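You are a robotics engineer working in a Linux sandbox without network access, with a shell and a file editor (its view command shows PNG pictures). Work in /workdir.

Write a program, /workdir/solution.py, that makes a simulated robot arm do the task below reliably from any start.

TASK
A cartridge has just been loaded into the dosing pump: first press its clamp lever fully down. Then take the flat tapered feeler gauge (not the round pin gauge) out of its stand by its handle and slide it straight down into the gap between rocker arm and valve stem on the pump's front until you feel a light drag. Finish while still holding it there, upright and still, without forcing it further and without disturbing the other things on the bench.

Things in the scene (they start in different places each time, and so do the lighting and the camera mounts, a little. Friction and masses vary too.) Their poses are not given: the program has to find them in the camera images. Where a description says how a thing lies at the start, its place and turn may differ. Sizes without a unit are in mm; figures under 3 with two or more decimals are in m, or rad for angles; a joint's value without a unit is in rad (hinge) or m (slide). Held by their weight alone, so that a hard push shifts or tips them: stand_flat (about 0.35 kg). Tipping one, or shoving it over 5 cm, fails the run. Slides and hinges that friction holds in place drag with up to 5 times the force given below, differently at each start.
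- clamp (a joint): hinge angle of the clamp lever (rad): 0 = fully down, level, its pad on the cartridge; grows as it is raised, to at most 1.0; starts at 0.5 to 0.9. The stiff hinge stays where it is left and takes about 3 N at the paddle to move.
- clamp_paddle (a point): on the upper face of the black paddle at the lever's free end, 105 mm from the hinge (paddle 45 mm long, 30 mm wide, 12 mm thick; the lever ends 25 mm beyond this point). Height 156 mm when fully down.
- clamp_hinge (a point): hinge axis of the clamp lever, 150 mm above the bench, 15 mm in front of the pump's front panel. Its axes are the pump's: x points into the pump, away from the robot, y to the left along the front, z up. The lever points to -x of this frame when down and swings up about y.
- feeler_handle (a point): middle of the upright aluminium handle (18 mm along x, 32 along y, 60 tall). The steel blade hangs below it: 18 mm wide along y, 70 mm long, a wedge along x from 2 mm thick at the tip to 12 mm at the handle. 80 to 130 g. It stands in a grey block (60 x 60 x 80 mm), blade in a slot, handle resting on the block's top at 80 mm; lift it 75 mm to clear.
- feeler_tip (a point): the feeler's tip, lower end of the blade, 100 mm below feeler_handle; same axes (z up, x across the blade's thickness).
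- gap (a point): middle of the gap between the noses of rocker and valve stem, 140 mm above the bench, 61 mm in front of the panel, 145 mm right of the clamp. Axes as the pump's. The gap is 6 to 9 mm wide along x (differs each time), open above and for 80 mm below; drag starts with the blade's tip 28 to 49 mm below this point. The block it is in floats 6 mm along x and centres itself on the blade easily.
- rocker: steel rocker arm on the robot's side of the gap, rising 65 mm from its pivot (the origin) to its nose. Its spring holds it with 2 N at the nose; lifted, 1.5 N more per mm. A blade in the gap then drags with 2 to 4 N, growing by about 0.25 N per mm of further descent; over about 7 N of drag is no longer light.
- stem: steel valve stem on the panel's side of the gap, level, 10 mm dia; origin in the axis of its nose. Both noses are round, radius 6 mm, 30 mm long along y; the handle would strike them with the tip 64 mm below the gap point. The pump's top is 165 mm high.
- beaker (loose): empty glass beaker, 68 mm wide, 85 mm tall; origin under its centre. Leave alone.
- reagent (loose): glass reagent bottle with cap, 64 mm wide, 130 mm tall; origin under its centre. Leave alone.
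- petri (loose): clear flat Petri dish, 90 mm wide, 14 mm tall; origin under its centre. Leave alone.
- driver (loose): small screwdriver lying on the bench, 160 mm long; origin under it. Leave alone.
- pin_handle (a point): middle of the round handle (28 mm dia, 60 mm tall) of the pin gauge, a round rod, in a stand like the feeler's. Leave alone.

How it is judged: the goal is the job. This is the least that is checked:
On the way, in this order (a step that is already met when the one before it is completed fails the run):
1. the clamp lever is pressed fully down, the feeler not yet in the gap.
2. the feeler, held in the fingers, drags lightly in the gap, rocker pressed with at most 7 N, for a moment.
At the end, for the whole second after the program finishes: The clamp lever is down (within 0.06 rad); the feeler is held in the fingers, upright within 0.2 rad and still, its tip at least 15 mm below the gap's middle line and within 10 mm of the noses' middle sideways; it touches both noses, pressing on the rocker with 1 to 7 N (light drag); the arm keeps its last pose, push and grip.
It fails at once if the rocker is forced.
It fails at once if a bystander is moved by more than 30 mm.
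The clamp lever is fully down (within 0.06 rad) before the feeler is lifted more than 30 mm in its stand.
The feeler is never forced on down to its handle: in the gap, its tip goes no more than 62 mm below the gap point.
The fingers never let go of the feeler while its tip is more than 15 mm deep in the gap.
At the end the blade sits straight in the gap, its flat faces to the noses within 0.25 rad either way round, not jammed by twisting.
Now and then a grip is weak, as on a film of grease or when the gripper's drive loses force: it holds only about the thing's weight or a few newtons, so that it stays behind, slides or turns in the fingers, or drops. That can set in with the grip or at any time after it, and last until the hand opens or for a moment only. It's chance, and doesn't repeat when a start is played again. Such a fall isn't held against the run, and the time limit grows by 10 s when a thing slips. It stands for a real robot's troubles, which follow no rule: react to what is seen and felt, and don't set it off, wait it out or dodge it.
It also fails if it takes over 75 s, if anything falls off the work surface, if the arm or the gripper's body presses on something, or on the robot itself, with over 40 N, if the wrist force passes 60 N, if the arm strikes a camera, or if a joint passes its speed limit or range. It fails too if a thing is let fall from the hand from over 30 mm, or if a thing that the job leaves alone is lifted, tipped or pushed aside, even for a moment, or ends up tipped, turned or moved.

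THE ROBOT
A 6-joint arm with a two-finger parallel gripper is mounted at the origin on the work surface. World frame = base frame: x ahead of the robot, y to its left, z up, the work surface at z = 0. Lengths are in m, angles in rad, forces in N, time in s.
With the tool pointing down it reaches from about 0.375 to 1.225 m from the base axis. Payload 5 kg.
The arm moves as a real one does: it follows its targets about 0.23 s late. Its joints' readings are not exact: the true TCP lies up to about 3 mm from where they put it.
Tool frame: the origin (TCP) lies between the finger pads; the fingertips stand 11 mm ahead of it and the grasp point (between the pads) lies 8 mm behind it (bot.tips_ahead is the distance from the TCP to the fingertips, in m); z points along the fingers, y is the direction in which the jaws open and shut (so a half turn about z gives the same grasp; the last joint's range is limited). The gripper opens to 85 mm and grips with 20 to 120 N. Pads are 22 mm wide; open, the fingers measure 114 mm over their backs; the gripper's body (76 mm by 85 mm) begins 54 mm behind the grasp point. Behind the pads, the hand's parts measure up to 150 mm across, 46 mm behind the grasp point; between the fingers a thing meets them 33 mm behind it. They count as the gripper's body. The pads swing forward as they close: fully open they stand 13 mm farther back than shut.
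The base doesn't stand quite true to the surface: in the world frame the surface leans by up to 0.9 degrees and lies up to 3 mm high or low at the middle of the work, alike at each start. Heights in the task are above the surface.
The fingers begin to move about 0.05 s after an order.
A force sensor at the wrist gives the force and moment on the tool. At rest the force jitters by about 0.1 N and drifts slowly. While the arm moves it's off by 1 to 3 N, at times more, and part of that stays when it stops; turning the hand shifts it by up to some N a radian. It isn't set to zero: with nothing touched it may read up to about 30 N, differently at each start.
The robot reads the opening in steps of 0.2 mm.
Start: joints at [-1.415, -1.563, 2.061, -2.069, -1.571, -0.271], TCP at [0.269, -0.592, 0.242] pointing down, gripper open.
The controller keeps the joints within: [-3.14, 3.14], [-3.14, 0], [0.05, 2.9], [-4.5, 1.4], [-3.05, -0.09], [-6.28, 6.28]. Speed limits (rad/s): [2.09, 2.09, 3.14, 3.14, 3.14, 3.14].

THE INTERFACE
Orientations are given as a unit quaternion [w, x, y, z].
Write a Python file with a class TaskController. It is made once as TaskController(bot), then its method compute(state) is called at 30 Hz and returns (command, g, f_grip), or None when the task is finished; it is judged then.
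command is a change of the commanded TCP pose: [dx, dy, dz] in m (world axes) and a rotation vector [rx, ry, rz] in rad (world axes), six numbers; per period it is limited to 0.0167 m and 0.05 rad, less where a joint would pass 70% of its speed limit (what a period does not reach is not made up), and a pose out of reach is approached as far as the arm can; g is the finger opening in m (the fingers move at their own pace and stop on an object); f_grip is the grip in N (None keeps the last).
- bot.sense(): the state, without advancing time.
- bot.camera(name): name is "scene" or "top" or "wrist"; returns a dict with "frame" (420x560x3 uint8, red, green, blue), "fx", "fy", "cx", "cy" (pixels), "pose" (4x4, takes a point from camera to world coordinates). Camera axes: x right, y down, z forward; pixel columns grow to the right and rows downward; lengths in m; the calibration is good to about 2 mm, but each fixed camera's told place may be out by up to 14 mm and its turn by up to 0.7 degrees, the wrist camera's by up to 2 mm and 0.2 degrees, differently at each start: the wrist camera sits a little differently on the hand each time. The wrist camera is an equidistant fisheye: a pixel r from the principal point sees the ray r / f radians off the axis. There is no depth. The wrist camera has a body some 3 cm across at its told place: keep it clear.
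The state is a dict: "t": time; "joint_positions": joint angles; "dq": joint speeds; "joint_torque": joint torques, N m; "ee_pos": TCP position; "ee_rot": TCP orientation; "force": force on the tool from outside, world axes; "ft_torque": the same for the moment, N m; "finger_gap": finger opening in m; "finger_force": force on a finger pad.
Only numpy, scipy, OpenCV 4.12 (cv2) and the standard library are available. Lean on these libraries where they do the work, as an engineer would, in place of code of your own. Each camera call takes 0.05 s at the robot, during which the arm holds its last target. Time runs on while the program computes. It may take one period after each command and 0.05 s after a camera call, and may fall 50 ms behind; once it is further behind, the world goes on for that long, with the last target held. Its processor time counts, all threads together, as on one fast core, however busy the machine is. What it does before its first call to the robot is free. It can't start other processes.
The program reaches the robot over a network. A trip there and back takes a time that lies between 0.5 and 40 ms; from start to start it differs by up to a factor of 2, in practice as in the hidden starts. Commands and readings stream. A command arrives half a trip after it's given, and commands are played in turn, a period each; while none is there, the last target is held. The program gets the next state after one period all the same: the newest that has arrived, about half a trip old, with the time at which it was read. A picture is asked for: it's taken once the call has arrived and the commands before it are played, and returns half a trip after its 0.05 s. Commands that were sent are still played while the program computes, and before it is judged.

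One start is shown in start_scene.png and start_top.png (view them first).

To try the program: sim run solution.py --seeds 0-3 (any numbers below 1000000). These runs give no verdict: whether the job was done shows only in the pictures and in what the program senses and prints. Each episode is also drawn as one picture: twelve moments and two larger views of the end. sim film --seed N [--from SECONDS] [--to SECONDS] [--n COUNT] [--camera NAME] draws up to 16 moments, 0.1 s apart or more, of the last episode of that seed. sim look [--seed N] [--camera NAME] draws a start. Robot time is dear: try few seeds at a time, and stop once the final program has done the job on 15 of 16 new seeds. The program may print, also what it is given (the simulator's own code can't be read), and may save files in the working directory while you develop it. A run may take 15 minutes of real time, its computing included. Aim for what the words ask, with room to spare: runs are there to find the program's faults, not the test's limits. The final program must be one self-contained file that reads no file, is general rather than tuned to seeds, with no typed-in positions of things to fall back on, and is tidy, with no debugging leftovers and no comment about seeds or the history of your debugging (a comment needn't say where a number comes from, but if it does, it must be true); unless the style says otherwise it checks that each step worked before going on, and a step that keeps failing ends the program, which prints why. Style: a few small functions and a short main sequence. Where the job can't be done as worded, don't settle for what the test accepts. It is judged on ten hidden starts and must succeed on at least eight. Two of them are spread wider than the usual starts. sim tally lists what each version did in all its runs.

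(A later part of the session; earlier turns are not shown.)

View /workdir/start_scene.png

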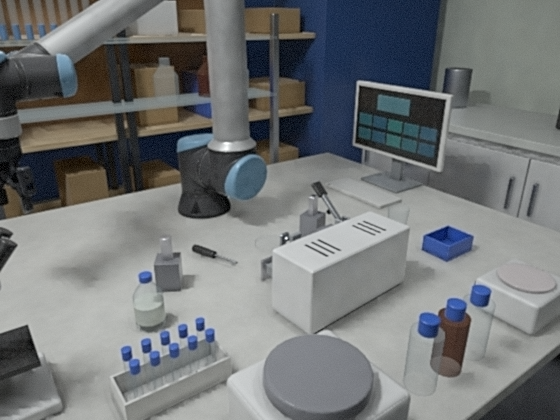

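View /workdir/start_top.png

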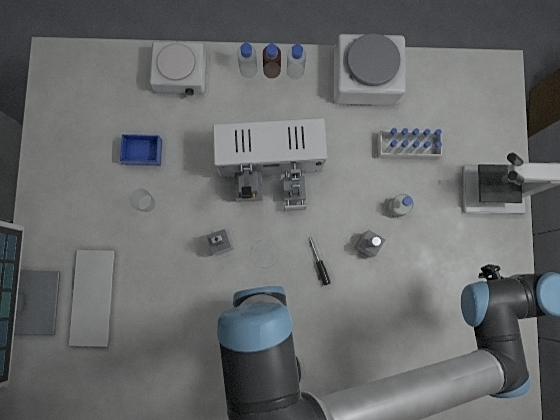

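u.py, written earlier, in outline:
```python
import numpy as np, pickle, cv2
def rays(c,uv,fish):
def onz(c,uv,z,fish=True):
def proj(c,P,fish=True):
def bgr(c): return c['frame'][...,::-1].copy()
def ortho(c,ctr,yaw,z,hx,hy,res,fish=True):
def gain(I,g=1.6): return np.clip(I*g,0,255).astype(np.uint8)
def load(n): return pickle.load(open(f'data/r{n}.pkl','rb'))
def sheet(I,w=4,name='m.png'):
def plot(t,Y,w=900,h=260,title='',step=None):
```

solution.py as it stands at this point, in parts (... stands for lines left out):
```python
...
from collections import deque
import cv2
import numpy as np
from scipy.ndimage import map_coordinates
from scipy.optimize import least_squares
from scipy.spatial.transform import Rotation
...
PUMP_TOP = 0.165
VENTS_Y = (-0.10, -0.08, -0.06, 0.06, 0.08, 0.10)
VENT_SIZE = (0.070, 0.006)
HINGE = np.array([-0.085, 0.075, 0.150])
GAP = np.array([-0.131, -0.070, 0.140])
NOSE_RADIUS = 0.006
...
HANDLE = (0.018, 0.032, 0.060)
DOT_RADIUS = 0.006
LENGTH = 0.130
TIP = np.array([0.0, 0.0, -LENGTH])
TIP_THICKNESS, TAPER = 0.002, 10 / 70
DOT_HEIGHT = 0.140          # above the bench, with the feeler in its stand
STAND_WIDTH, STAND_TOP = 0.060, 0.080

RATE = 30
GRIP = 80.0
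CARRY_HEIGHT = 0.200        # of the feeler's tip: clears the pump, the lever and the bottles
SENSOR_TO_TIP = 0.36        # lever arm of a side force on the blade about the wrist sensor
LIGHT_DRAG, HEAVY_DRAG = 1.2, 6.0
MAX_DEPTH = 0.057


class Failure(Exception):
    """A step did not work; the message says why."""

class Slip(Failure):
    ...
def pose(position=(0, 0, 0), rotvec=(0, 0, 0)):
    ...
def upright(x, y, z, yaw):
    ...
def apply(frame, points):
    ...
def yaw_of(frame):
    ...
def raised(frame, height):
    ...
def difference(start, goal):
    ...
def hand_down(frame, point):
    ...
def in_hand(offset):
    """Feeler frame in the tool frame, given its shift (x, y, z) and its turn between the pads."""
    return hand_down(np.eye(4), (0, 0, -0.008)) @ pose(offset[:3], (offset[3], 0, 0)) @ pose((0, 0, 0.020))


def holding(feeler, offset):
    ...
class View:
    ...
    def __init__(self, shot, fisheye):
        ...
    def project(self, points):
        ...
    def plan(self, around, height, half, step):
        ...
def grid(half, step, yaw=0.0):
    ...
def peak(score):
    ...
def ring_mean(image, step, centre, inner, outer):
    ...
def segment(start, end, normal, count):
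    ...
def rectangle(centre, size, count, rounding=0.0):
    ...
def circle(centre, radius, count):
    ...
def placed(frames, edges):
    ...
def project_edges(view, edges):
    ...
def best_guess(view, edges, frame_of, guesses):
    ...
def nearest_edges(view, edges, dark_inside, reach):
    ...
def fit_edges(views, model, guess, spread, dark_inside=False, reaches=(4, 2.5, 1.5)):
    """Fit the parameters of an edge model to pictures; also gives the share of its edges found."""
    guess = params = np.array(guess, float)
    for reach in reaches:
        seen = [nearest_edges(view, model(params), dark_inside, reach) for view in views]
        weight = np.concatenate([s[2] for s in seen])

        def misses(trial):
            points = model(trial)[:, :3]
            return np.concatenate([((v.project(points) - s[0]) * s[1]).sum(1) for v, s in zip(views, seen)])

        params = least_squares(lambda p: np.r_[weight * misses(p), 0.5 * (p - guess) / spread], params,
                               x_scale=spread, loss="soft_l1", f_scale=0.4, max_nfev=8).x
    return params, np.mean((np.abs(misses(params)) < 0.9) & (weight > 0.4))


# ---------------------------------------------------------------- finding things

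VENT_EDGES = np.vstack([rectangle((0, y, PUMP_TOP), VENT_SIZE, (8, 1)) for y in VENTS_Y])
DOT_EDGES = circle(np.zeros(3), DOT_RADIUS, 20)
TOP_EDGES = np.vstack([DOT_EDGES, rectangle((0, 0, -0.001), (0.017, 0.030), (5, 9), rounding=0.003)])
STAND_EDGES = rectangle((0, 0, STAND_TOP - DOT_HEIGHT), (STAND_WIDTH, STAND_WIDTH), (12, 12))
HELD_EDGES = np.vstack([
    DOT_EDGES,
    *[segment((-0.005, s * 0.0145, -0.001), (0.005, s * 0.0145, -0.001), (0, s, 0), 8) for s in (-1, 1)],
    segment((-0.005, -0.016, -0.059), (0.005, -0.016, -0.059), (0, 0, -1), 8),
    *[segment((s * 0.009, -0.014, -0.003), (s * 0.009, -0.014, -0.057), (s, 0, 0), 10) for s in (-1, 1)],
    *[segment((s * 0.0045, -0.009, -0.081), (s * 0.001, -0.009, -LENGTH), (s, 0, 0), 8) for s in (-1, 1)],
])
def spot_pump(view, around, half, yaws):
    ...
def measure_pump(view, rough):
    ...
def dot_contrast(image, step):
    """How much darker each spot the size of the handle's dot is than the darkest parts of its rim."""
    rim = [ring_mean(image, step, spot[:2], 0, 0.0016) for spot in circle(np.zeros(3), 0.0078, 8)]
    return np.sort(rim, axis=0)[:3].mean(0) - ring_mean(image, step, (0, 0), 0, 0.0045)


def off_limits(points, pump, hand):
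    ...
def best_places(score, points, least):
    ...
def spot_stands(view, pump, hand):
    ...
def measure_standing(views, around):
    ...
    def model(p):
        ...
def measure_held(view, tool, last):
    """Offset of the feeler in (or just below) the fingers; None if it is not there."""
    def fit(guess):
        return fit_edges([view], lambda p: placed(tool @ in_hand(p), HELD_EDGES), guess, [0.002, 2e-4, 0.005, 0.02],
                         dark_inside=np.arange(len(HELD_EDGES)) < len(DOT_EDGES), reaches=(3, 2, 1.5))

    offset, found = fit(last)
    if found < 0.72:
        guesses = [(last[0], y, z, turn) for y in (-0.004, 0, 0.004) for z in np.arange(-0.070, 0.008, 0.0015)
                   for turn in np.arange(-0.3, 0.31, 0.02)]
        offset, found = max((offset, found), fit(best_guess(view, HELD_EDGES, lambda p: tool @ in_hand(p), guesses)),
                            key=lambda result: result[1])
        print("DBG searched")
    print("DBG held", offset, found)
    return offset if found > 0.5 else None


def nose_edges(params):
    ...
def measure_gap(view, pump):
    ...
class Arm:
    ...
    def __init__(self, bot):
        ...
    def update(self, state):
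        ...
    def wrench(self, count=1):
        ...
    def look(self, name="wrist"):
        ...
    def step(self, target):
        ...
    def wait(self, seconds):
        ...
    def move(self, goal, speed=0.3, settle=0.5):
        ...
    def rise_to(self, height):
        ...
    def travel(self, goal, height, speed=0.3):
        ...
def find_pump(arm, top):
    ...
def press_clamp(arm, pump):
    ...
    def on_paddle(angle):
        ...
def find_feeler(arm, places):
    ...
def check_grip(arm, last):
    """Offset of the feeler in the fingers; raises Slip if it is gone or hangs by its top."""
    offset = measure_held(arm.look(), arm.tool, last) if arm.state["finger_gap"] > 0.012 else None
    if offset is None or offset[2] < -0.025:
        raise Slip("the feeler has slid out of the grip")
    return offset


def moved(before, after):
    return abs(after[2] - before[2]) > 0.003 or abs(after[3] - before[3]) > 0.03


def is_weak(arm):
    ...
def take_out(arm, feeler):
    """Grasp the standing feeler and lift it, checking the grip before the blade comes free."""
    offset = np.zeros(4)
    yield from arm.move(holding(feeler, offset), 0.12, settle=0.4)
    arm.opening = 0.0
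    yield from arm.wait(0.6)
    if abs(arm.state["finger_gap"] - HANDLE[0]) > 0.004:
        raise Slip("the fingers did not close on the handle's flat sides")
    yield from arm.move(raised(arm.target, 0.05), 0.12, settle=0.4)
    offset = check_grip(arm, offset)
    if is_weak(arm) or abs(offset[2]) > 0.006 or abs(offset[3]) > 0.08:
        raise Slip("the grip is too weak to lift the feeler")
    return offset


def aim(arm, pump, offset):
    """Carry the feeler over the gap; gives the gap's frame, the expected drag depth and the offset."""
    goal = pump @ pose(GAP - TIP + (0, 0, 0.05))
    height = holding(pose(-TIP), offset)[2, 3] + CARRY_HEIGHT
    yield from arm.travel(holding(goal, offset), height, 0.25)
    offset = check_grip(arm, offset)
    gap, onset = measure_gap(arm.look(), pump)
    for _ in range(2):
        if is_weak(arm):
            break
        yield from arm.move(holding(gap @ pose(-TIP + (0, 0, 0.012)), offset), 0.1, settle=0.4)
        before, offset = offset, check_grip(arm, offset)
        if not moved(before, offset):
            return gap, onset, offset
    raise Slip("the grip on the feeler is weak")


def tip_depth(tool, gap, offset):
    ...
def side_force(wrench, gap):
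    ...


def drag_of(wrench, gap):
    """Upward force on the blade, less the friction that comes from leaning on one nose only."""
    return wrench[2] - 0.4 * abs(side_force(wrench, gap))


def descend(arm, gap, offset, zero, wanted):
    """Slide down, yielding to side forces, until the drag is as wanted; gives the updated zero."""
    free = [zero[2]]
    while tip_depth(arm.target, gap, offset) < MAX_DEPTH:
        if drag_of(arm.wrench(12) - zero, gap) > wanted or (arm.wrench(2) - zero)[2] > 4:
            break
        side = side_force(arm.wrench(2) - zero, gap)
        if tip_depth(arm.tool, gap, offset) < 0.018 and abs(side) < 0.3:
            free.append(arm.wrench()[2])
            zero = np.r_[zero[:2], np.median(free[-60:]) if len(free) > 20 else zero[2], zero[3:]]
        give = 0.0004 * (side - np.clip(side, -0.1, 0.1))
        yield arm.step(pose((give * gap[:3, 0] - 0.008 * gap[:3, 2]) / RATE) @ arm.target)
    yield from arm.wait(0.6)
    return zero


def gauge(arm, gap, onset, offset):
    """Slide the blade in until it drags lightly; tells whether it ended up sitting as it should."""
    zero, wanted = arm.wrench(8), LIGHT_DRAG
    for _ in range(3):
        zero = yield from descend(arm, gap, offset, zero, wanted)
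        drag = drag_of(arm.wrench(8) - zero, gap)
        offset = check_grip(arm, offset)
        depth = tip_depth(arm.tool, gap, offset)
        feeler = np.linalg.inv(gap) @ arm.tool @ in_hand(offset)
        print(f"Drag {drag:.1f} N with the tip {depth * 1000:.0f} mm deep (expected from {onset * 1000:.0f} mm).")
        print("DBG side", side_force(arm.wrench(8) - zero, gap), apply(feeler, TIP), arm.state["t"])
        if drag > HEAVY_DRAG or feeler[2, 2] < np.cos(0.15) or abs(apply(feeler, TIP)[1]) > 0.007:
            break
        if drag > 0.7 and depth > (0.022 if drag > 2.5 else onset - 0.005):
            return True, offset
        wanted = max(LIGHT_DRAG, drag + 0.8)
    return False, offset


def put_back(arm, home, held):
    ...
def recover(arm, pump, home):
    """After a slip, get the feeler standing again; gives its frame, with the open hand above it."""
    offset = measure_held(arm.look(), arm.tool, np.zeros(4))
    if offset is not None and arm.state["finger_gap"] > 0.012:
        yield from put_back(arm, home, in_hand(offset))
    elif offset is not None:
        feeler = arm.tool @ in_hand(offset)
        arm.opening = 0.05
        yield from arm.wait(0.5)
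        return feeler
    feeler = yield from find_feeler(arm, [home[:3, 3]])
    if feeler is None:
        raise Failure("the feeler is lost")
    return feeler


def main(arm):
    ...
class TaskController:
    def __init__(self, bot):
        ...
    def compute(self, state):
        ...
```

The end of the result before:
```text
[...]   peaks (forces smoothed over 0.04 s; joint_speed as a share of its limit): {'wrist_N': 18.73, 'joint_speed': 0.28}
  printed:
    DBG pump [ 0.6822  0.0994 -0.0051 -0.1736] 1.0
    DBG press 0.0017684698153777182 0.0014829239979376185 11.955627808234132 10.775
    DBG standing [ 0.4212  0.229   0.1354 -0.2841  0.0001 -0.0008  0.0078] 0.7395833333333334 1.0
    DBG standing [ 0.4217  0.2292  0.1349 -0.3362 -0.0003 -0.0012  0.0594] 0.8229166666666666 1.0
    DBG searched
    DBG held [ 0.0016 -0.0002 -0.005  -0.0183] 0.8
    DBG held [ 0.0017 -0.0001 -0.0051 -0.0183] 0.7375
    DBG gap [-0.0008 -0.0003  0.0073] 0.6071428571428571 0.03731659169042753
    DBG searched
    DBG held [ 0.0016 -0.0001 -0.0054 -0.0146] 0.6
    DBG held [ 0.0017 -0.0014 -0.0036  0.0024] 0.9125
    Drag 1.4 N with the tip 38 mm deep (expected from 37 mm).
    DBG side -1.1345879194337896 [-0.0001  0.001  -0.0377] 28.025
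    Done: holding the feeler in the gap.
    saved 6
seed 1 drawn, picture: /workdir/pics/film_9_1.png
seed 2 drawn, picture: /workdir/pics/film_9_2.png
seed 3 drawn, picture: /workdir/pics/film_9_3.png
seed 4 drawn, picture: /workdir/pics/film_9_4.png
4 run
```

```bash
cd /workdir; cat > t4.py <<'E'
from u import *
import sys
I=[]
for n in map(int,sys.argv[1:]):
    P,L=load(n);t,F,M,p,c,ff,fg=arr(L);m=t>t[-1]-9
    z=F[m][25:60].mean(0);M0=M[m][25:60].mean(0)
    I.append(np.hstack([plot(t[m],[np.clip((F[m]-z)[:,2],-2,9),np.clip(-(M[m]-M0)[:,1]/.36,-6,6)],title=f'{n} Fz side',h=300,step=1),plot(t,[ff,fg*1e3,p[:,2]*300],w=400,h=300),gain(cv2.resize(bgr(P[-1])[170:370,190:390],(300,300)),1.3)]))
cv2.imwrite('m.png',np.vstack(I))
E
python3 t4.py 7 8 5 6
```

View /workdir/m.png

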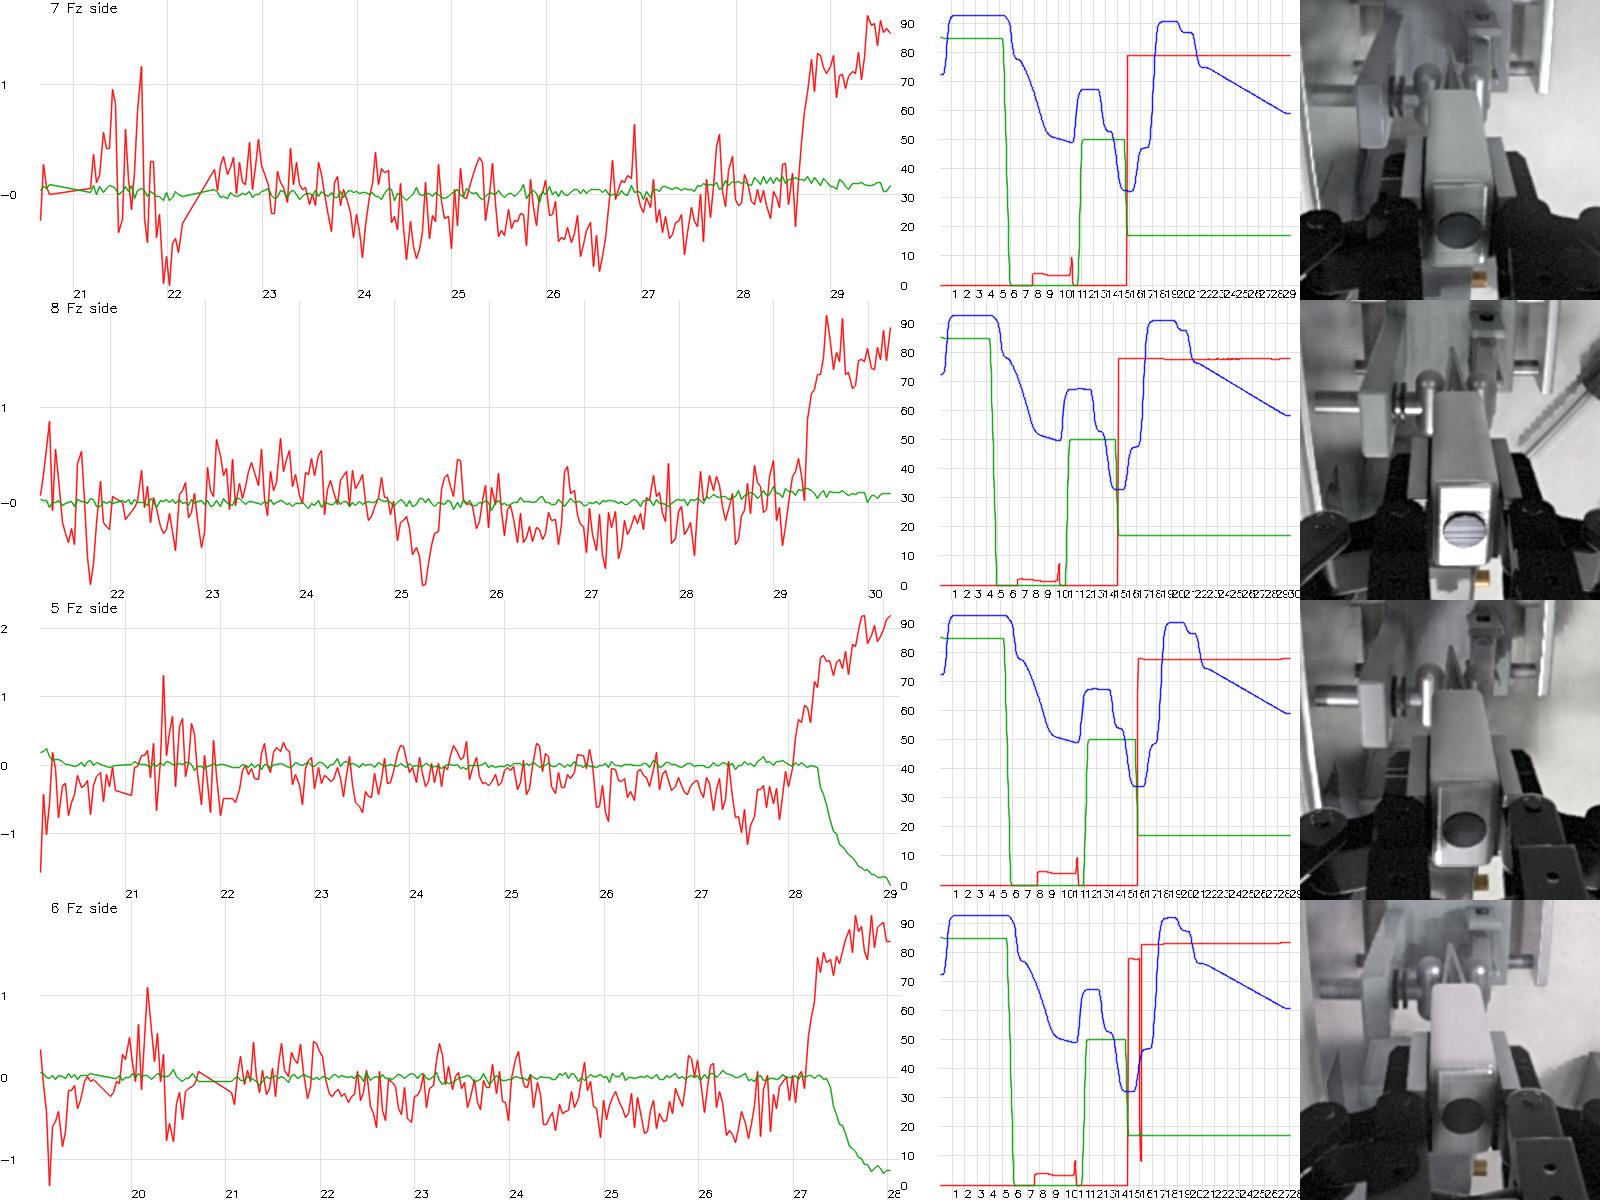

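```bash
cd /workdir; cat > t5.py <<'E'
from u import *
import solution as S
from solution import *
S.print=lambda *a:None
def tool(c): st=c['st'];return pose(st['ee_pos'],Rotation.from_quat(st['ee_rot'],scalar_first=True).as_rotvec())
for n,dx in ((7,.003),(8,.0012),(5,.0017),(3,.0017)):
    P,L=load(n)
    for c in P[-4:]:
        v=View(c,True);T=tool(c);E=placed(T@in_hand([dx,0,0,0]),HELD_EDGES)
        q,nn,w=nearest_edges(v,E,np.arange(len(E))<20,3);r=((q-v.project(E[:,:3]))*nn).sum(1)
        G=[(19,20),(4,7),(9,12),(14,17),(20,28),(28,36),(36,44),(44,54),(54,64),(64,72),(72,80)]
        print(n,' '.join(f'{np.median(r[a:b]):5.1f}({w[a:b].mean():.1f})' for a,b in G))
print('dot+x dot+y dot-x dot-y near far bottom sides blade')
E
python3 t5.py
cat > drop.py <<'E'

_aim=aim
_n=[0]
def aim(arm,pump,offset):
    _n[0]+=1
    g=_aim(arm,pump,offset)
    if _n[0]>1: return (yield from g)
    when=DROP_AT(pump);k=0
    while True:
        try: c=next(g)
        except StopIteration as e: return e.value
        k+=1
        yield (c[0],0.0195,c[2]) if when<=k<when+DROP_LEN else c
DROP_LEN=15
def DROP_AT(pump): return 50
E
cat > drop2.py <<'E'
def recover(arm,pump,home):
    yield from arm.travel(arm.start,.31,.45)
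    v=arm.look('top');d=cv2.GaussianBlur(np.abs(v.tone-View(arm.bot.pics[0],False).tone),(0,0),1)
    v.tone=d;im,pts=v.plan(apply(pump,GAP),.01,.5,.003)
    sc=ring_mean(im,.003,(0,0),0,.025)*~off_limits(pts,pump,arm.start)*(np.linalg.norm(pts[...,:2]-home[:2,3],axis=2)>.06)
    p=pts[peak(sc)];print(p,sc.max())
    yield from arm.travel(hand_down(pose(p),(0,.05,.21)),.31,.45);arm.look()
    raise Failure('x')
E
cat solution.py drop.py drop2.py dbg.py > dev.py; sim run dev.py --seeds 5-7 | grep -v DBG
```

```text
7  -0.5(1.0)   2.3(1.0)   0.7(0.8)  -0.7(1.0)   0.5(1.0)   1.2(1.0)   0.5(1.0)   0.0(1.0)  -0.1(1.0)   1.2(1.0)  -1.9(1.0)
7  -0.3(1.0)   2.2(1.0)  -1.0(0.9)  -0.7(1.0)   0.6(1.0)   1.0(1.0)   0.5(1.0)   0.0(1.0)   0.0(1.0)   1.3(1.0)  -1.9(1.0)
7  -0.8(1.0)   2.5(1.0)   0.8(1.0)  -1.0(1.0)   0.2(1.0)   3.0(1.0)   0.3(1.0)   0.1(1.0)   0.0(1.0)   0.4(1.0)   2.2(1.0)
7  -0.7(1.0)   2.3(1.0)   0.5(0.8)  -0.8(1.0)   0.6(1.0)   1.4(1.0)   0.5(1.0)   0.1(1.0)  -0.1(1.0)   1.9(1.0)  -3.0(1.0)
8  -0.3(1.0)   1.8(1.0)  -0.7(1.0)  -1.0(1.0)  -2.9(1.0)  -0.3(1.0)  -0.5(1.0)  -0.9(1.0)   0.4(1.0)  -2.0(0.9)  -3.0(0.8)
8  -0.3(1.0)   1.8(1.0)  -0.7(1.0)  -0.5(1.0)  -3.0(1.0)  -0.3(1.0)  -0.5(1.0)  -0.9(1.0)   0.5(1.0)  -2.0(0.9)  -3.0(0.9)
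8  -0.3(1.0)   2.0(1.0)  -0.7(1.0)  -1.2(1.0)  -2.7(1.0)   1.0(1.0)  -0.7(0.9)  -1.0(1.0)   0.4(1.0)   1.0(1.0)  -3.0(1.0)
8  -0.3(1.0)   1.7(1.0)  -0.8(1.0)  -0.7(1.0)  -2.8(1.0)   0.2(1.0)  -0.5(1.0)  -0.8(1.0)  -0.2(1.0)  -1.5(1.0)  -0.3(1.0)
5  -0.8(1.0)   1.5(1.0)   0.5(1.0)  -0.7(1.0)   1.5(1.0)   1.2(1.0)   0.5(1.0)   0.5(1.0)   0.3(1.0)  -2.3(1.0)  -2.8(0.9)
5  -0.7(1.0)   1.5(1.0)   0.3(1.0)  -0.7(1.0)   1.5(1.0)   1.2(1.0)   0.5(1.0)   0.5(1.0)   0.4(1.0)  -1.9(1.0)  -2.7(0.9)
5  -1.0(1.0)   1.8(1.0)   0.2(1.0)  -1.0(1.0)   1.3(1.0)   1.8(1.0)   0.5(1.0)   0.5(1.0)   0.3(0.9)   1.5(1.0)   2.0(1.0)
5  -0.7(1.0)   1.5(1.0)   0.3(1.0)  -0.7(1.0)   1.5(1.0)   1.5(1.0)   0.5(1.0)   0.5(1.0)   0.0(1.0)   0.6(1.0)  -0.3(1.0)
3  -0.7(1.0)   1.5(1.0)   0.0(1.0)  -0.8(1.0)  -1.1(1.0)  -0.3(1.0)   0.1(0.9)   0.0(1.0)   0.1(1.0)  -0.6(1.0)  -1.0(1.0)
3  -0.8(1.0)   1.5(1.0)   0.5(1.0)  -0.8(1.0)   0.7(1.0)   1.0(1.0)   0.1(1.0)   0.5(1.0)   0.2(1.0)  -1.0(1.0)  -2.9(1.0)
3  -0.8(1.0)   1.7(1.0)   0.3(1.0)  -1.0(1.0)   0.5(1.0)   1.5(1.0)   0.0(1.0)   0.2(1.0)   0.4(1.0)   2.1(1.0)   1.0(1.0)
3  -0.8(1.0)   1.5(1.0)  -0.2(1.0)  -0.8(1.0)   0.9(1.0)   1.6(1.0)   0.4(1.0)   0.5(1.0)  -0.2(1.0)   1.2(1.0)  -0.7(0.9)
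dot+x dot+y dot-x dot-y near far bottom sides blade
seed 5: ran (29.7 s, 0.3 s of it while the program computed)
  peaks (forces smoothed over 0.04 s; joint_speed as a share of its limit): {'wrist_N': 17.93, 'joint_speed': 0.48}
  printed:
    Gripping afresh: the feeler has slid out of the grip.
    [0.5884 0.2683 0.01  ] 0.49633682
    Stopped: x.
    saved 10
seed 6: ran (29.03 s, 0.23 s of it while the program computed)
  peaks (forces smoothed over 0.04 s; joint_speed as a share of its limit): {'wrist_N': 17.27, 'joint_speed': 0.48}
  printed:
    Gripping afresh: the feeler has slid out of the grip.
    [0.5546 0.1857 0.01  ] 0.16643885
    Stopped: x.
    saved 11
seed 7: ran (29.0 s, 0.23 s of it while the program computed)
  peaks (forces smoothed over 0.04 s; joint_speed as a share of its limit): {'wrist_N': 13.88, 'joint_speed': 0.4}
  printed:
    Gripping afresh: the feeler has slid out of the grip.
    [ 0.5814 -0.1691  0.01  ] 0.25738633
    Stopped: x.
    saved 9
seed 5 drawn, picture: /workdir/pics/film_12_5.png
seed 6 drawn, picture: /workdir/pics/film_12_6.png
seed 7 drawn, picture: /workdir/pics/film_12_7.png
3 run
```

```bash
cd /workdir; python3 -c "
from u import *
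I=[]
for n in (10,11,9):
  P,L=load(n);d=np.abs(bgr(P[0]).astype(int)-bgr(P[-2]))*4
  I+=[gain(cv2.resize(bgr(P[-2])[100:310,140:420],(560,420),interpolation=cv2.INTER_CUBIC),1.3),gain(d,1),gain(bgr(P[-1]),1.3)]
sheet(I,3)"
```

View /workdir/m.png

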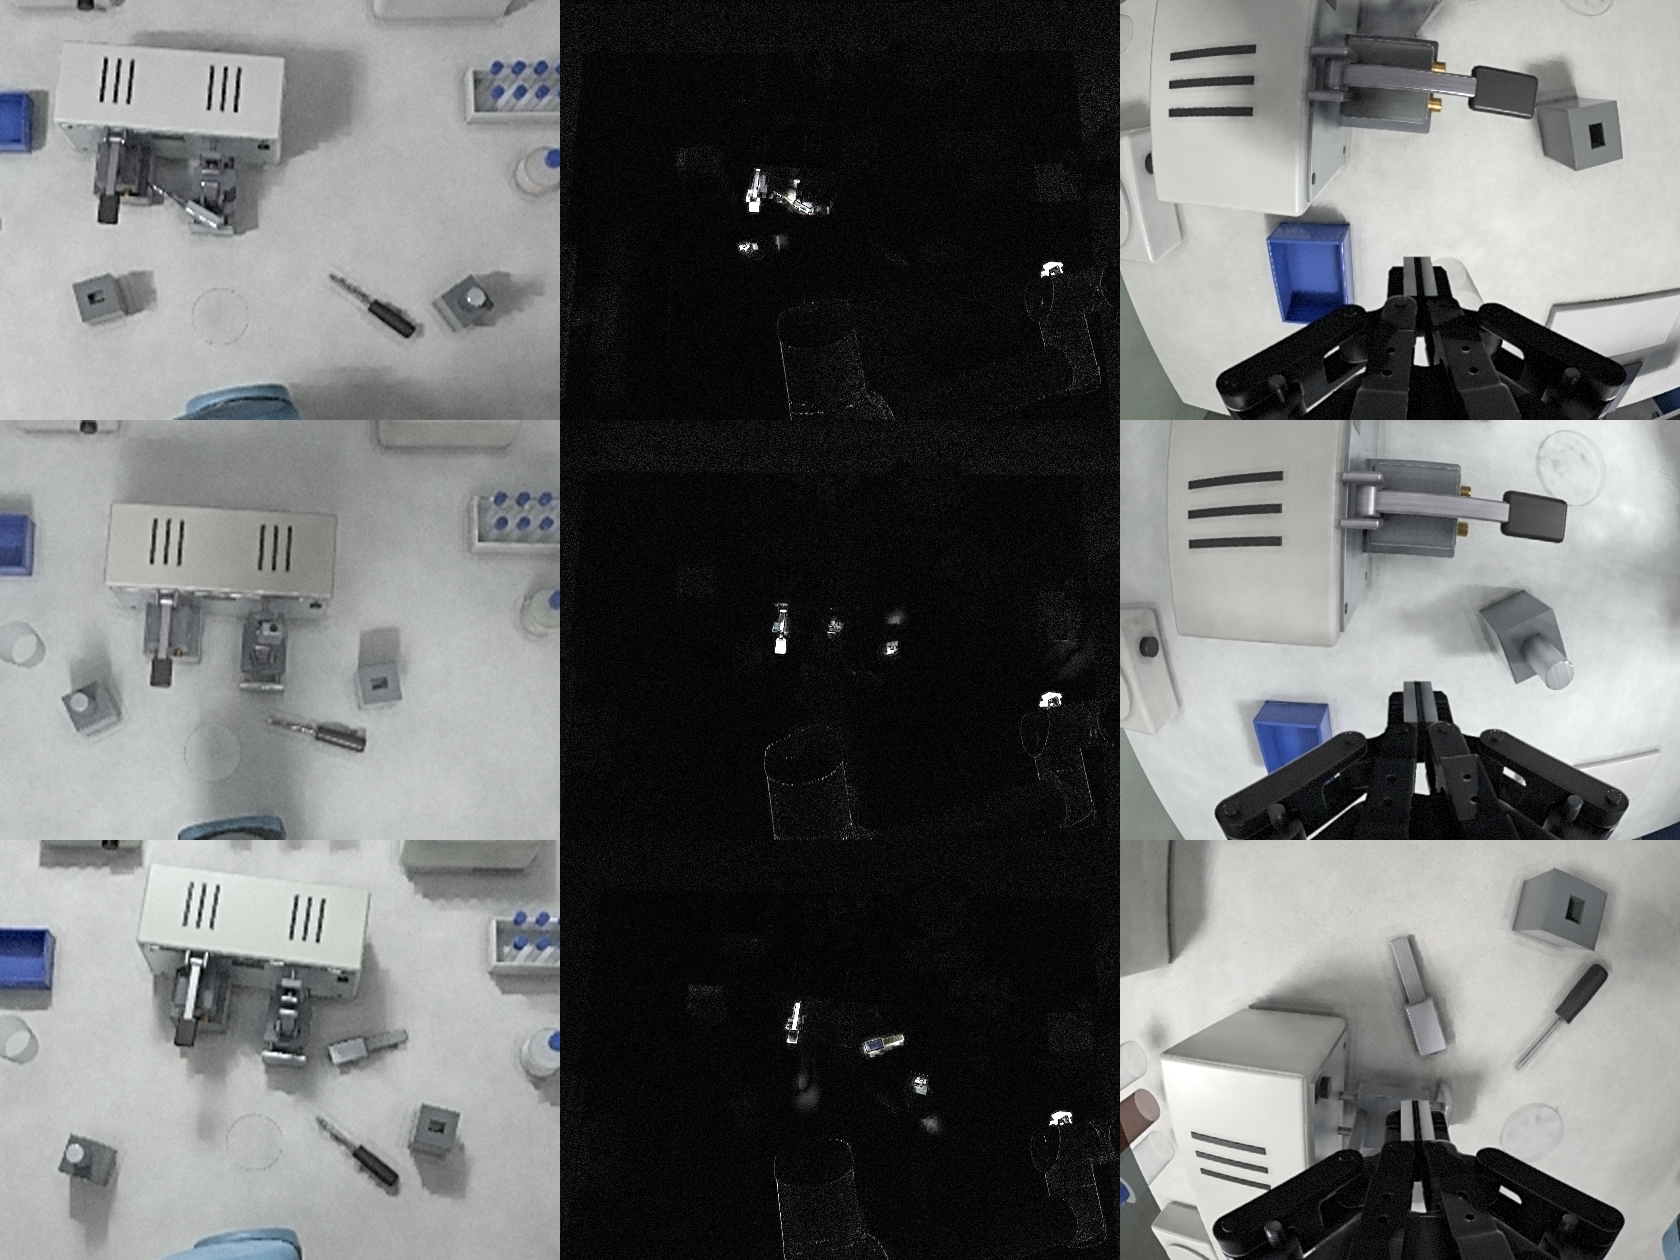

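```bash
cd /workdir; python3 - <<'E'
s=open('solution.py').read()
def rep(a,b,n=1):
    global s
    assert s.count(a)>=1,a
    s=s.replace(a,b)
rep('DOT_EDGES = circle(np.zeros(3), DOT_RADIUS, 20)','DOT_EDGES = circle(np.array([0, 0, 0.0008]), DOT_RADIUS, 20)')
rep('''    *[segment((-0.005, s * 0.0145, -0.001), (0.005, s * 0.0145, -0.001), (0, s, 0), 8) for s in (-1, 1)],
''','''    segment((-0.005, 0.0152, -0.001), (0.005, 0.0152, -0.001), (0, 1, 0), 8),
''')
rep('(0, 0, -1), 8),','(0, 0, -1), 12),')
rep('''    *[segment((s * 0.0045, -0.009, -0.081), (s * 0.001, -0.009, -LENGTH), (s, 0, 0), 8) for s in (-1, 1)],
''','')
rep('''given its shift (x, y, z) and its turn between the pads."""
    return hand_down(np.eye(4), (0, 0, -0.008)) @ pose(offset[:3], (offset[3], 0, 0)) @ pose((0, 0, 0.020))''',
'''given its offset: shift across the pads, slide up, and turn."""
    across, slide, turn = offset
    between_pads = hand_down(np.eye(4), (0, 0, -0.008))
    return between_pads @ pose((across, 0, 0), (turn, 0, 0)) @ pose((0, 0, GRASP_DEPTH + slide))''')
rep('GRIP = 80.0\n','GRIP = 80.0\nGRASP_DEPTH = 0.020         # from the handle\'s top to the middle of the pads\n')
rep('[0.002, 2e-4, 0.005, 0.02]','[0.002, 0.005, 0.02]')
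rep('''guesses = [(last[0], y, z, turn) for y in (-0.004, 0, 0.004) for z in np.arange(-0.070, 0.008, 0.0015)
                   for turn in np.arange(-0.3, 0.31, 0.02)]''','''guesses = [(last[0], slide, turn) for slide in np.arange(-0.07, 0.014, 0.001)
                   for turn in np.arange(-0.4, 0.41, 0.02)]''')
rep('offset[2] < -0.025','offset[1] < -0.025')
rep('abs(after[2] - before[2]) > 0.003 or abs(after[3] - before[3]) > 0.03','abs(after[1] - before[1]) > 0.002 or abs(after[2] - before[2]) > 0.025')
rep('abs(offset[2]) > 0.006 or abs(offset[3]) > 0.08','abs(offset[1]) > 0.006 or abs(offset[2]) > 0.08')
rep('np.zeros(4)','np.zeros(3)')
rep('CARRY_HEIGHT = 0.200','CARRY_HEIGHT = 0.195')
rep('''    goal = pump @ pose(GAP - TIP + (0, 0, 0.05))
    height = holding(pose(-TIP), offset)[2, 3] + CARRY_HEIGHT
    yield from arm.travel(holding(goal, offset), height, 0.25)
''','''    above = holding(pump @ pose((*GAP[:2], CARRY_HEIGHT + LENGTH)), offset)
    yield from arm.travel(above, above[2, 3])
''')
a=s.index('def descend');b=s.index('def gauge')
s=s[:a]+'''def glide(arm, gap, zero, speed):
    """One period of descent, giving way to any side force on the blade."""
    side = side_force(arm.wrench(2) - zero, gap)
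    give = 0.0004 * (side - np.clip(side, -0.1, 0.1))
    return arm.step(pose((give * gap[:3, 0] - speed * gap[:3, 2]) / RATE) @ arm.target)


def descend(arm, gap, offset, zero, wanted):
    """Slide down until the wanted drag has lasted for some millimetres; gives the updated zero."""
    free, lasted = [], 0
    while lasted < 10 and tip_depth(arm.target, gap, offset) < MAX_DEPTH and (arm.wrench(2) - zero)[2] < 4:
        lasted = lasted + 1 if drag_of(arm.wrench(9) - zero, gap) > wanted else 0
        if tip_depth(arm.tool, gap, offset) < 0.022 and abs(side_force(arm.wrench(2) - zero, gap)) < 0.3:
            free.append(arm.wrench()[2])
        if len(free) > 20:
            zero = np.r_[zero[:2], np.median(free[-75:]), zero[3:]]
        yield glide(arm, gap, zero, 0.008)
    for _ in range(RATE // 2):
        yield glide(arm, gap, zero, 0.0)
    yield from arm.wait(0.4)
    return zero


'''+s[b:]
rep('LIGHT_DRAG, HEAVY_DRAG = 1.2, 6.0','LIGHT_DRAG, HEAVY_DRAG = 1.0, 6.0')
rep('if drag > 0.7 and','if drag > 0.8 * LIGHT_DRAG and')
open('solution.py','w').write(s)
d=open('dbg.py').read()
d=d.replace("            import os\n","""            import os
            t=np.array([x['t'] for x,_ in s.log]);ff=np.array([x['finger_force'] for x,_ in s.log]);g=np.array([x['finger_gap'] for x,_ in s.log])
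            k=np.where((g>.012)&(g<.034)&(ff>.05),np.where(ff>60,2,1),0)
            print('grip log',[(round(float(t[i+1]),2),round(float(ff[min(i+3,len(ff)-1)]),1)) for i in np.nonzero(np.diff(k))[0]])
""")
open('dbg.py','w').write(d)
E
cat solution.py dbg.py > dev.py; sim run dev.py --seeds 10-17 | grep -v "drawn\|printed"
```

```text
seed 10: ran (38.35 s, 1.71 s of it while the program computed)
  peaks (forces smoothed over 0.04 s; joint_speed as a share of its limit): {'wrist_N': 17.21, 'joint_speed': 0.32}
    DBG pump [ 0.7689 -0.0755 -0.0036 -0.1482] 0.9907407407407407
    DBG press -0.005231530184622282 0.0007404040154795066 9.820054852172738 10.5583
    DBG standing [ 0.3475 -0.3051  0.1414  0.299  -0.0003 -0.0005 -0.0197] 0.7604166666666666 1.0
    DBG standing [ 0.348  -0.3048  0.143   0.2385 -0.0007 -0.0006  0.0372] 0.7447916666666666 1.0
    DBG searched
    DBG held [-0.0013 -0.0016  0.0294] 0.45
    Gripping afresh: the feeler has slid out of the grip.
    DBG searched
    DBG held [-0.0014 -0.0008  0.0265] 0.43333333333333335
    DBG standing [ 0.351  -0.3055  0.1408  0.3496 -0.0015  0.0005 -0.0824] 0.84375 1.0
    DBG standing [ 0.3515 -0.3051  0.1433  0.262  -0.0019  0.0003  0.0034] 0.734375 1.0
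    DBG searched
    DBG held [-0.0011 -0.0015  0.0337] 0.48333333333333334
    Gripping afresh: the feeler has slid out of the grip.
    DBG searched
    DBG held [-0.0013 -0.0007  0.0361] 0.4666666666666667
    DBG standing [ 0.3562 -0.3048  0.1423  0.2789 -0.0029  0.0007 -0.0125] 0.8125 1.0
    DBG standing [ 0.3558 -0.3046  0.1432  0.2691 -0.0025  0.0007 -0.0044] 0.734375 1.0
    DBG searched
    DBG held [0.0007 0.0001 0.0522] 0.45
    Gripping afresh: the feeler has slid out of the grip.
    DBG searched
    DBG held [0.0006 0.0009 0.0545] 0.4666666666666667
    DBG standing [ 0.3582 -0.304   0.1422  0.2791 -0.0005  0.001  -0.009 ] 0.8020833333333334 1.0
    DBG standing [ 0.3591 -0.3035  0.143   0.216  -0.0013  0.0007  0.0531] 0.75 1.0
    DBG searched
    DBG held [-0.0013 -0.0011  0.0341] 0.43333333333333335
    Gripping afresh: the feeler has slid out of the grip.
    DBG searched
    DBG held [-0.0007 -0.0004  0.0377] 0.48333333333333334
    DBG standing [ 0.3617 -0.3045  0.1422  0.2683 -0.0012  0.0022 -0.0116] 0.8541666666666666 1.0
    DBG standing [ 0.3622 -0.3039  0.1427  0.2374 -0.0016  0.0018  0.0171] 0.7135416666666666 1.0
    Stopped: the feeler keeps slipping.
    grip log [(15.93, 79.1), (15.97, 79.2), (17.82, 0.0), (21.58, 79.2), (21.65, 79.2), (23.51, 0.0), (27.19, 79.4), (27.26, 79.4), (27.49, 11.3), (29.09, 0.0), (32.84, 79.1), (32.88, 79.1), (34.76, 0.0)]
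    saved 15
seed 11: ran (32.99 s, 0.29 s of it while the program computed)
  peaks (forces smoothed over 0.04 s; joint_speed as a share of its limit): {'wrist_N': 23.53, 'joint_speed': 0.36}
    DBG pump [ 0.6598 -0.1284 -0.002  -0.1964] 0.9814814814814815
    DBG press -0.007564863517955615 0.0004578770961763401 13.752304587780214 10.0167
    DBG standing [ 0.3801  0.3587  0.1339  0.4403 -0.0012 -0.001  -0.0058] 0.9270833333333334 1.0
    DBG standing [ 0.3793  0.3584  0.1367  0.3956 -0.0006 -0.0009  0.0403] 0.7760416666666666 1.0
    DBG held [ 0.0011 -0.0003  0.0107] 0.9333333333333333
    DBG held [ 0.0011 -0.0007  0.0081] 0.9166666666666666
    DBG gap [ 0.     -0.0004  0.0091] 0.42857142857142855 0.049436513452493634
    DBG held [ 0.0011 -0.0006  0.0086] 0.9333333333333333
    DBG held [ 0.0011 -0.0005  0.0089] 0.8666666666666667
    Drag 2.3 N with the tip 52 mm deep (expected from 49 mm).
    DBG side 0.08963823915268518 [ 0.      0.     -0.0519] 31.6167
    Done: holding the feeler in the gap.
    grip log [(16.08, 78.1), (16.12, 78.1)]
    saved 14
seed 12: ran (30.82 s, 0.26 s of it while the program computed)
  peaks (forces smoothed over 0.04 s; joint_speed as a share of its limit): {'wrist_N': 16.52, 'joint_speed': 0.44}
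    DBG pump [ 0.7164  0.057  -0.0024 -0.1381] 0.9722222222222222
    DBG press -0.019231530184622283 -0.0010275492388174545 9.354953349849728 11.3833
    DBG standing [ 0.4368 -0.2581  0.1416  0.6253 -0.001  -0.0013 -0.0036] 0.7083333333333334 1.0
    DBG standing [ 0.4372 -0.2576  0.1432  0.6628 -0.0012 -0.001  -0.0453] 0.6458333333333334 1.0
    DBG held [0.0019 0.0007 0.0302] 0.8833333333333333
    DBG held [0.002  0.0006 0.0297] 0.95
    DBG gap [-0.0005 -0.0006  0.0071] 0.7857142857142857 0.035794657742855236
    DBG held [0.0019 0.0004 0.0288] 0.85
    DBG held [0.0019 0.0005 0.0279] 0.8833333333333333
    Drag 1.9 N with the tip 37 mm deep (expected from 36 mm).
    DBG side -0.05822983850180671 [-0.0001 -0.0002 -0.0371] 29.4417
    Done: holding the feeler in the gap.
    grip log [(17.18, 77.9), (17.21, 77.9)]
    saved 12
seed 13: ran (33.73 s, 0.23 s of it while the program computed)
  peaks (forces smoothed over 0.04 s; joint_speed as a share of its limit): {'wrist_N': 24.34, 'joint_speed': 0.36}
    DBG pump [ 0.6874  0.042  -0.0016 -0.1045] 0.9907407407407407
    DBG press -0.02389819685128895 -0.0014249684818080366 14.91222137372033 11.5833
    DBG standing [ 0.3291  0.2753  0.1381  0.9698 -0.0009 -0.0008 -0.1381] 0.78125 1.0
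    DBG standing [ 0.3291  0.2757  0.1391  0.9592 -0.0007 -0.001  -0.128 ] 0.7552083333333334 1.0
    DBG held [0.0009 0.0017 0.0315] 0.7833333333333333
    DBG held [0.0009 0.0016 0.0331] 0.75
    DBG gap [ 0.0007 -0.0007  0.0093] 0.75 0.05096948960172232
    DBG held [0.0009 0.0017 0.03  ] 0.7833333333333333
    DBG held [0.0009 0.0017 0.0331] 0.75
    Drag 2.0 N with the tip 55 mm deep (expected from 49 mm).
    DBG side -0.04266134305281003 [ 0.0001 -0.     -0.0547] 32.3583
    Done: holding the feeler in the gap.
    grip log [(17.52, 77.8), (17.56, 77.8)]
    saved 13
seed 14: ran (32.32 s, 0.23 s of it while the program computed)
  peaks (forces smoothed over 0.04 s; joint_speed as a share of its limit): {'wrist_N': 22.78, 'joint_speed': 0.32}
    DBG pump [ 0.7872  0.1123 -0.0039  0.1355] 1.0
    DBG press -0.012231530184622282 -0.00013251578063011582 14.750992601232559 11.525
    DBG standing [ 0.3725 -0.2777  0.1411  0.2094 -0.0001 -0.0004 -0.0002] 0.7291666666666666 1.0
    DBG standing [ 0.3729 -0.2773  0.1429  0.1831 -0.0004 -0.0006  0.0245] 0.7708333333333334 1.0
    DBG held [ 0.0012 -0.0003  0.0115] 0.9
    DBG held [ 0.0013 -0.0004  0.0128] 0.9
    DBG gap [-0.0005 -0.0003  0.0077] 0.8214285714285714 0.03983059322334098
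    DBG held [ 0.0012 -0.0005  0.012 ] 0.9
    DBG held [ 0.0013 -0.0001  0.0089] 0.8833333333333333
    Drag 2.1 N with the tip 44 mm deep (expected from 40 mm).
    DBG side -0.401323744044644 [-0.0001 -0.0004 -0.0437] 30.9417
    Done: holding the feeler in the gap.
    grip log [(17.19, 78.2)]
    saved 16
seed 15: ran (38.13 s, 0.71 s of it while the program computed)
  peaks (forces smoothed over 0.04 s; joint_speed as a share of its limit): {'wrist_N': 23.53, 'joint_speed': 0.41}
    DBG pump [ 0.6987 -0.0899 -0.0008 -0.1918] 1.0
    DBG press -0.02389819685128895 -0.0014133277998072402 15.11329245173688 10.85
    DBG standing [ 0.5254 -0.36    0.1406  0.5145 -0.0003 -0.0002 -0.0031] 0.7395833333333334 1.0
    DBG standing [ 0.5264 -0.3588  0.1446  0.503  -0.001  -0.0008  0.0067] 0.6197916666666666 0.93004453
    DBG searched
    DBG held [ 0.0008 -0.0014  0.0415] 0.48333333333333334
    Gripping afresh: the feeler has slid out of the grip.
    DBG searched
    DBG held [ 0.0013 -0.0006  0.0396] 0.5666666666666667
    DBG standing [ 0.531  -0.3587  0.1407  0.4961 -0.0016 -0.001   0.0043] 0.7604166666666666 1.0
    DBG standing [ 0.5316 -0.358   0.1442  0.4856 -0.002  -0.0012  0.0139] 0.703125 1.0
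    DBG searched
    DBG held [ 0.0012 -0.0003  0.031 ] 0.55
    DBG held [0.0035 0.     0.0249] 0.9833333333333333
    DBG gap [-0.0006 -0.0003  0.006 ] 0.7142857142857143 0.02771374109039442
    DBG held [ 0.0035 -0.0002  0.0213] 0.85
    DBG held [ 0.0035 -0.      0.0253] 0.95
    Drag 1.8 N with the tip 37 mm deep (expected from 28 mm).
    DBG side -0.01905831946715527 [ 0.0001  0.     -0.0368] 36.7583
    Done: holding the feeler in the gap.
    grip log [(16.22, 80.2), (16.25, 80.2), (19.43, 0.0), (24.71, 80.2), (24.77, 80.2)]
    saved 18
seed 16: ran (29.84 s, 0.38 s of it while the program computed)
  peaks (forces smoothed over 0.04 s; joint_speed as a share of its limit): {'wrist_N': 16.1, 'joint_speed': 0.39}
    DBG pump [ 0.6091  0.0948 -0.0018 -0.0704] 1.0
    DBG press -0.015731530184622283 -0.0006749132739851671 8.810012646158853 11.05
    DBG standing [ 0.4408 -0.2381  0.1408  0.5159 -0.0012 -0.001   0.0021] 0.7291666666666666 1.0
    DBG standing [ 0.4406 -0.2381  0.1435  0.5242 -0.0011 -0.0008 -0.0097] 0.7708333333333334 1.0
    DBG held [0.002  0.     0.0261] 0.7666666666666667
    DBG searched
    DBG held [ 0.002  -0.0001  0.0286] 0.7
    DBG gap [-0.0011 -0.0007  0.0061] 0.7142857142857143 0.028700681585800757
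    DBG held [ 0.0021 -0.0004  0.0276] 0.8666666666666667
    DBG held [ 0.0021 -0.0002  0.0271] 0.8333333333333334
    Drag 2.0 N with the tip 32 mm deep (expected from 29 mm).
    DBG side 0.18119630958627347 [ 0.0003 -0.0002 -0.0317] 28.45
    Done: holding the feeler in the gap.
    grip log [(16.74, 77.8), (16.81, 77.9)]
    saved 17
seed 17: ran (39.81 s, 0.38 s of it while the program computed)
  peaks (forces smoothed over 0.04 s; joint_speed as a share of its limit): {'wrist_N': 24.03, 'joint_speed': 0.4}
    DBG pump [ 0.7058 -0.0186 -0.0015 -0.0631] 0.9907407407407407
    DBG press -0.02039819685128895 -0.0010757483636137655 13.209037582799013 10.925
    DBG standing [ 0.2806 -0.3243  0.1432 -0.9971 -0.0012  0.     -0.0056] 0.7708333333333334 1.0
    DBG standing [ 0.2807 -0.3243  0.1427 -1.0037 -0.0013 -0.0001 -0.0002] 0.7864583333333334 1.0
    Gripping afresh: the feeler has slid out of the grip.
    DBG searched
    DBG held [ 0.      0.0141 -0.0235] 0.43333333333333335
    DBG standing [ 0.2821 -0.3263  0.144  -0.9971 -0.0026  0.002  -0.0079] 0.7083333333333334 1.0
    DBG standing [ 0.282  -0.3262  0.1422 -0.997  -0.0026  0.0017 -0.0082] 0.7395833333333334 1.0
    DBG held [ 0.0019  0.0011 -0.0099] 0.9333333333333333
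    DBG held [ 0.0019  0.0008 -0.0078] 0.75
    DBG gap [-0.0006 -0.0002  0.0077] 0.8928571428571429 0.03975856282488186
    DBG held [ 0.0019  0.0007 -0.0087] 0.8333333333333334
    DBG held [ 0.002   0.0012 -0.0118] 0.8666666666666667
    Drag 2.2 N with the tip 42 mm deep (expected from 40 mm).
    DBG side 0.16850946631230432 [ 0.0003 -0.0005 -0.0422] 38.4333
    Done: holding the feeler in the gap.
    grip log [(17.51, 78.1), (17.54, 78.1), (17.81, 9.1), (18.54, 0.0), (25.07, 79.4), (25.1, 79.4)]
    saved 19
8 run
```

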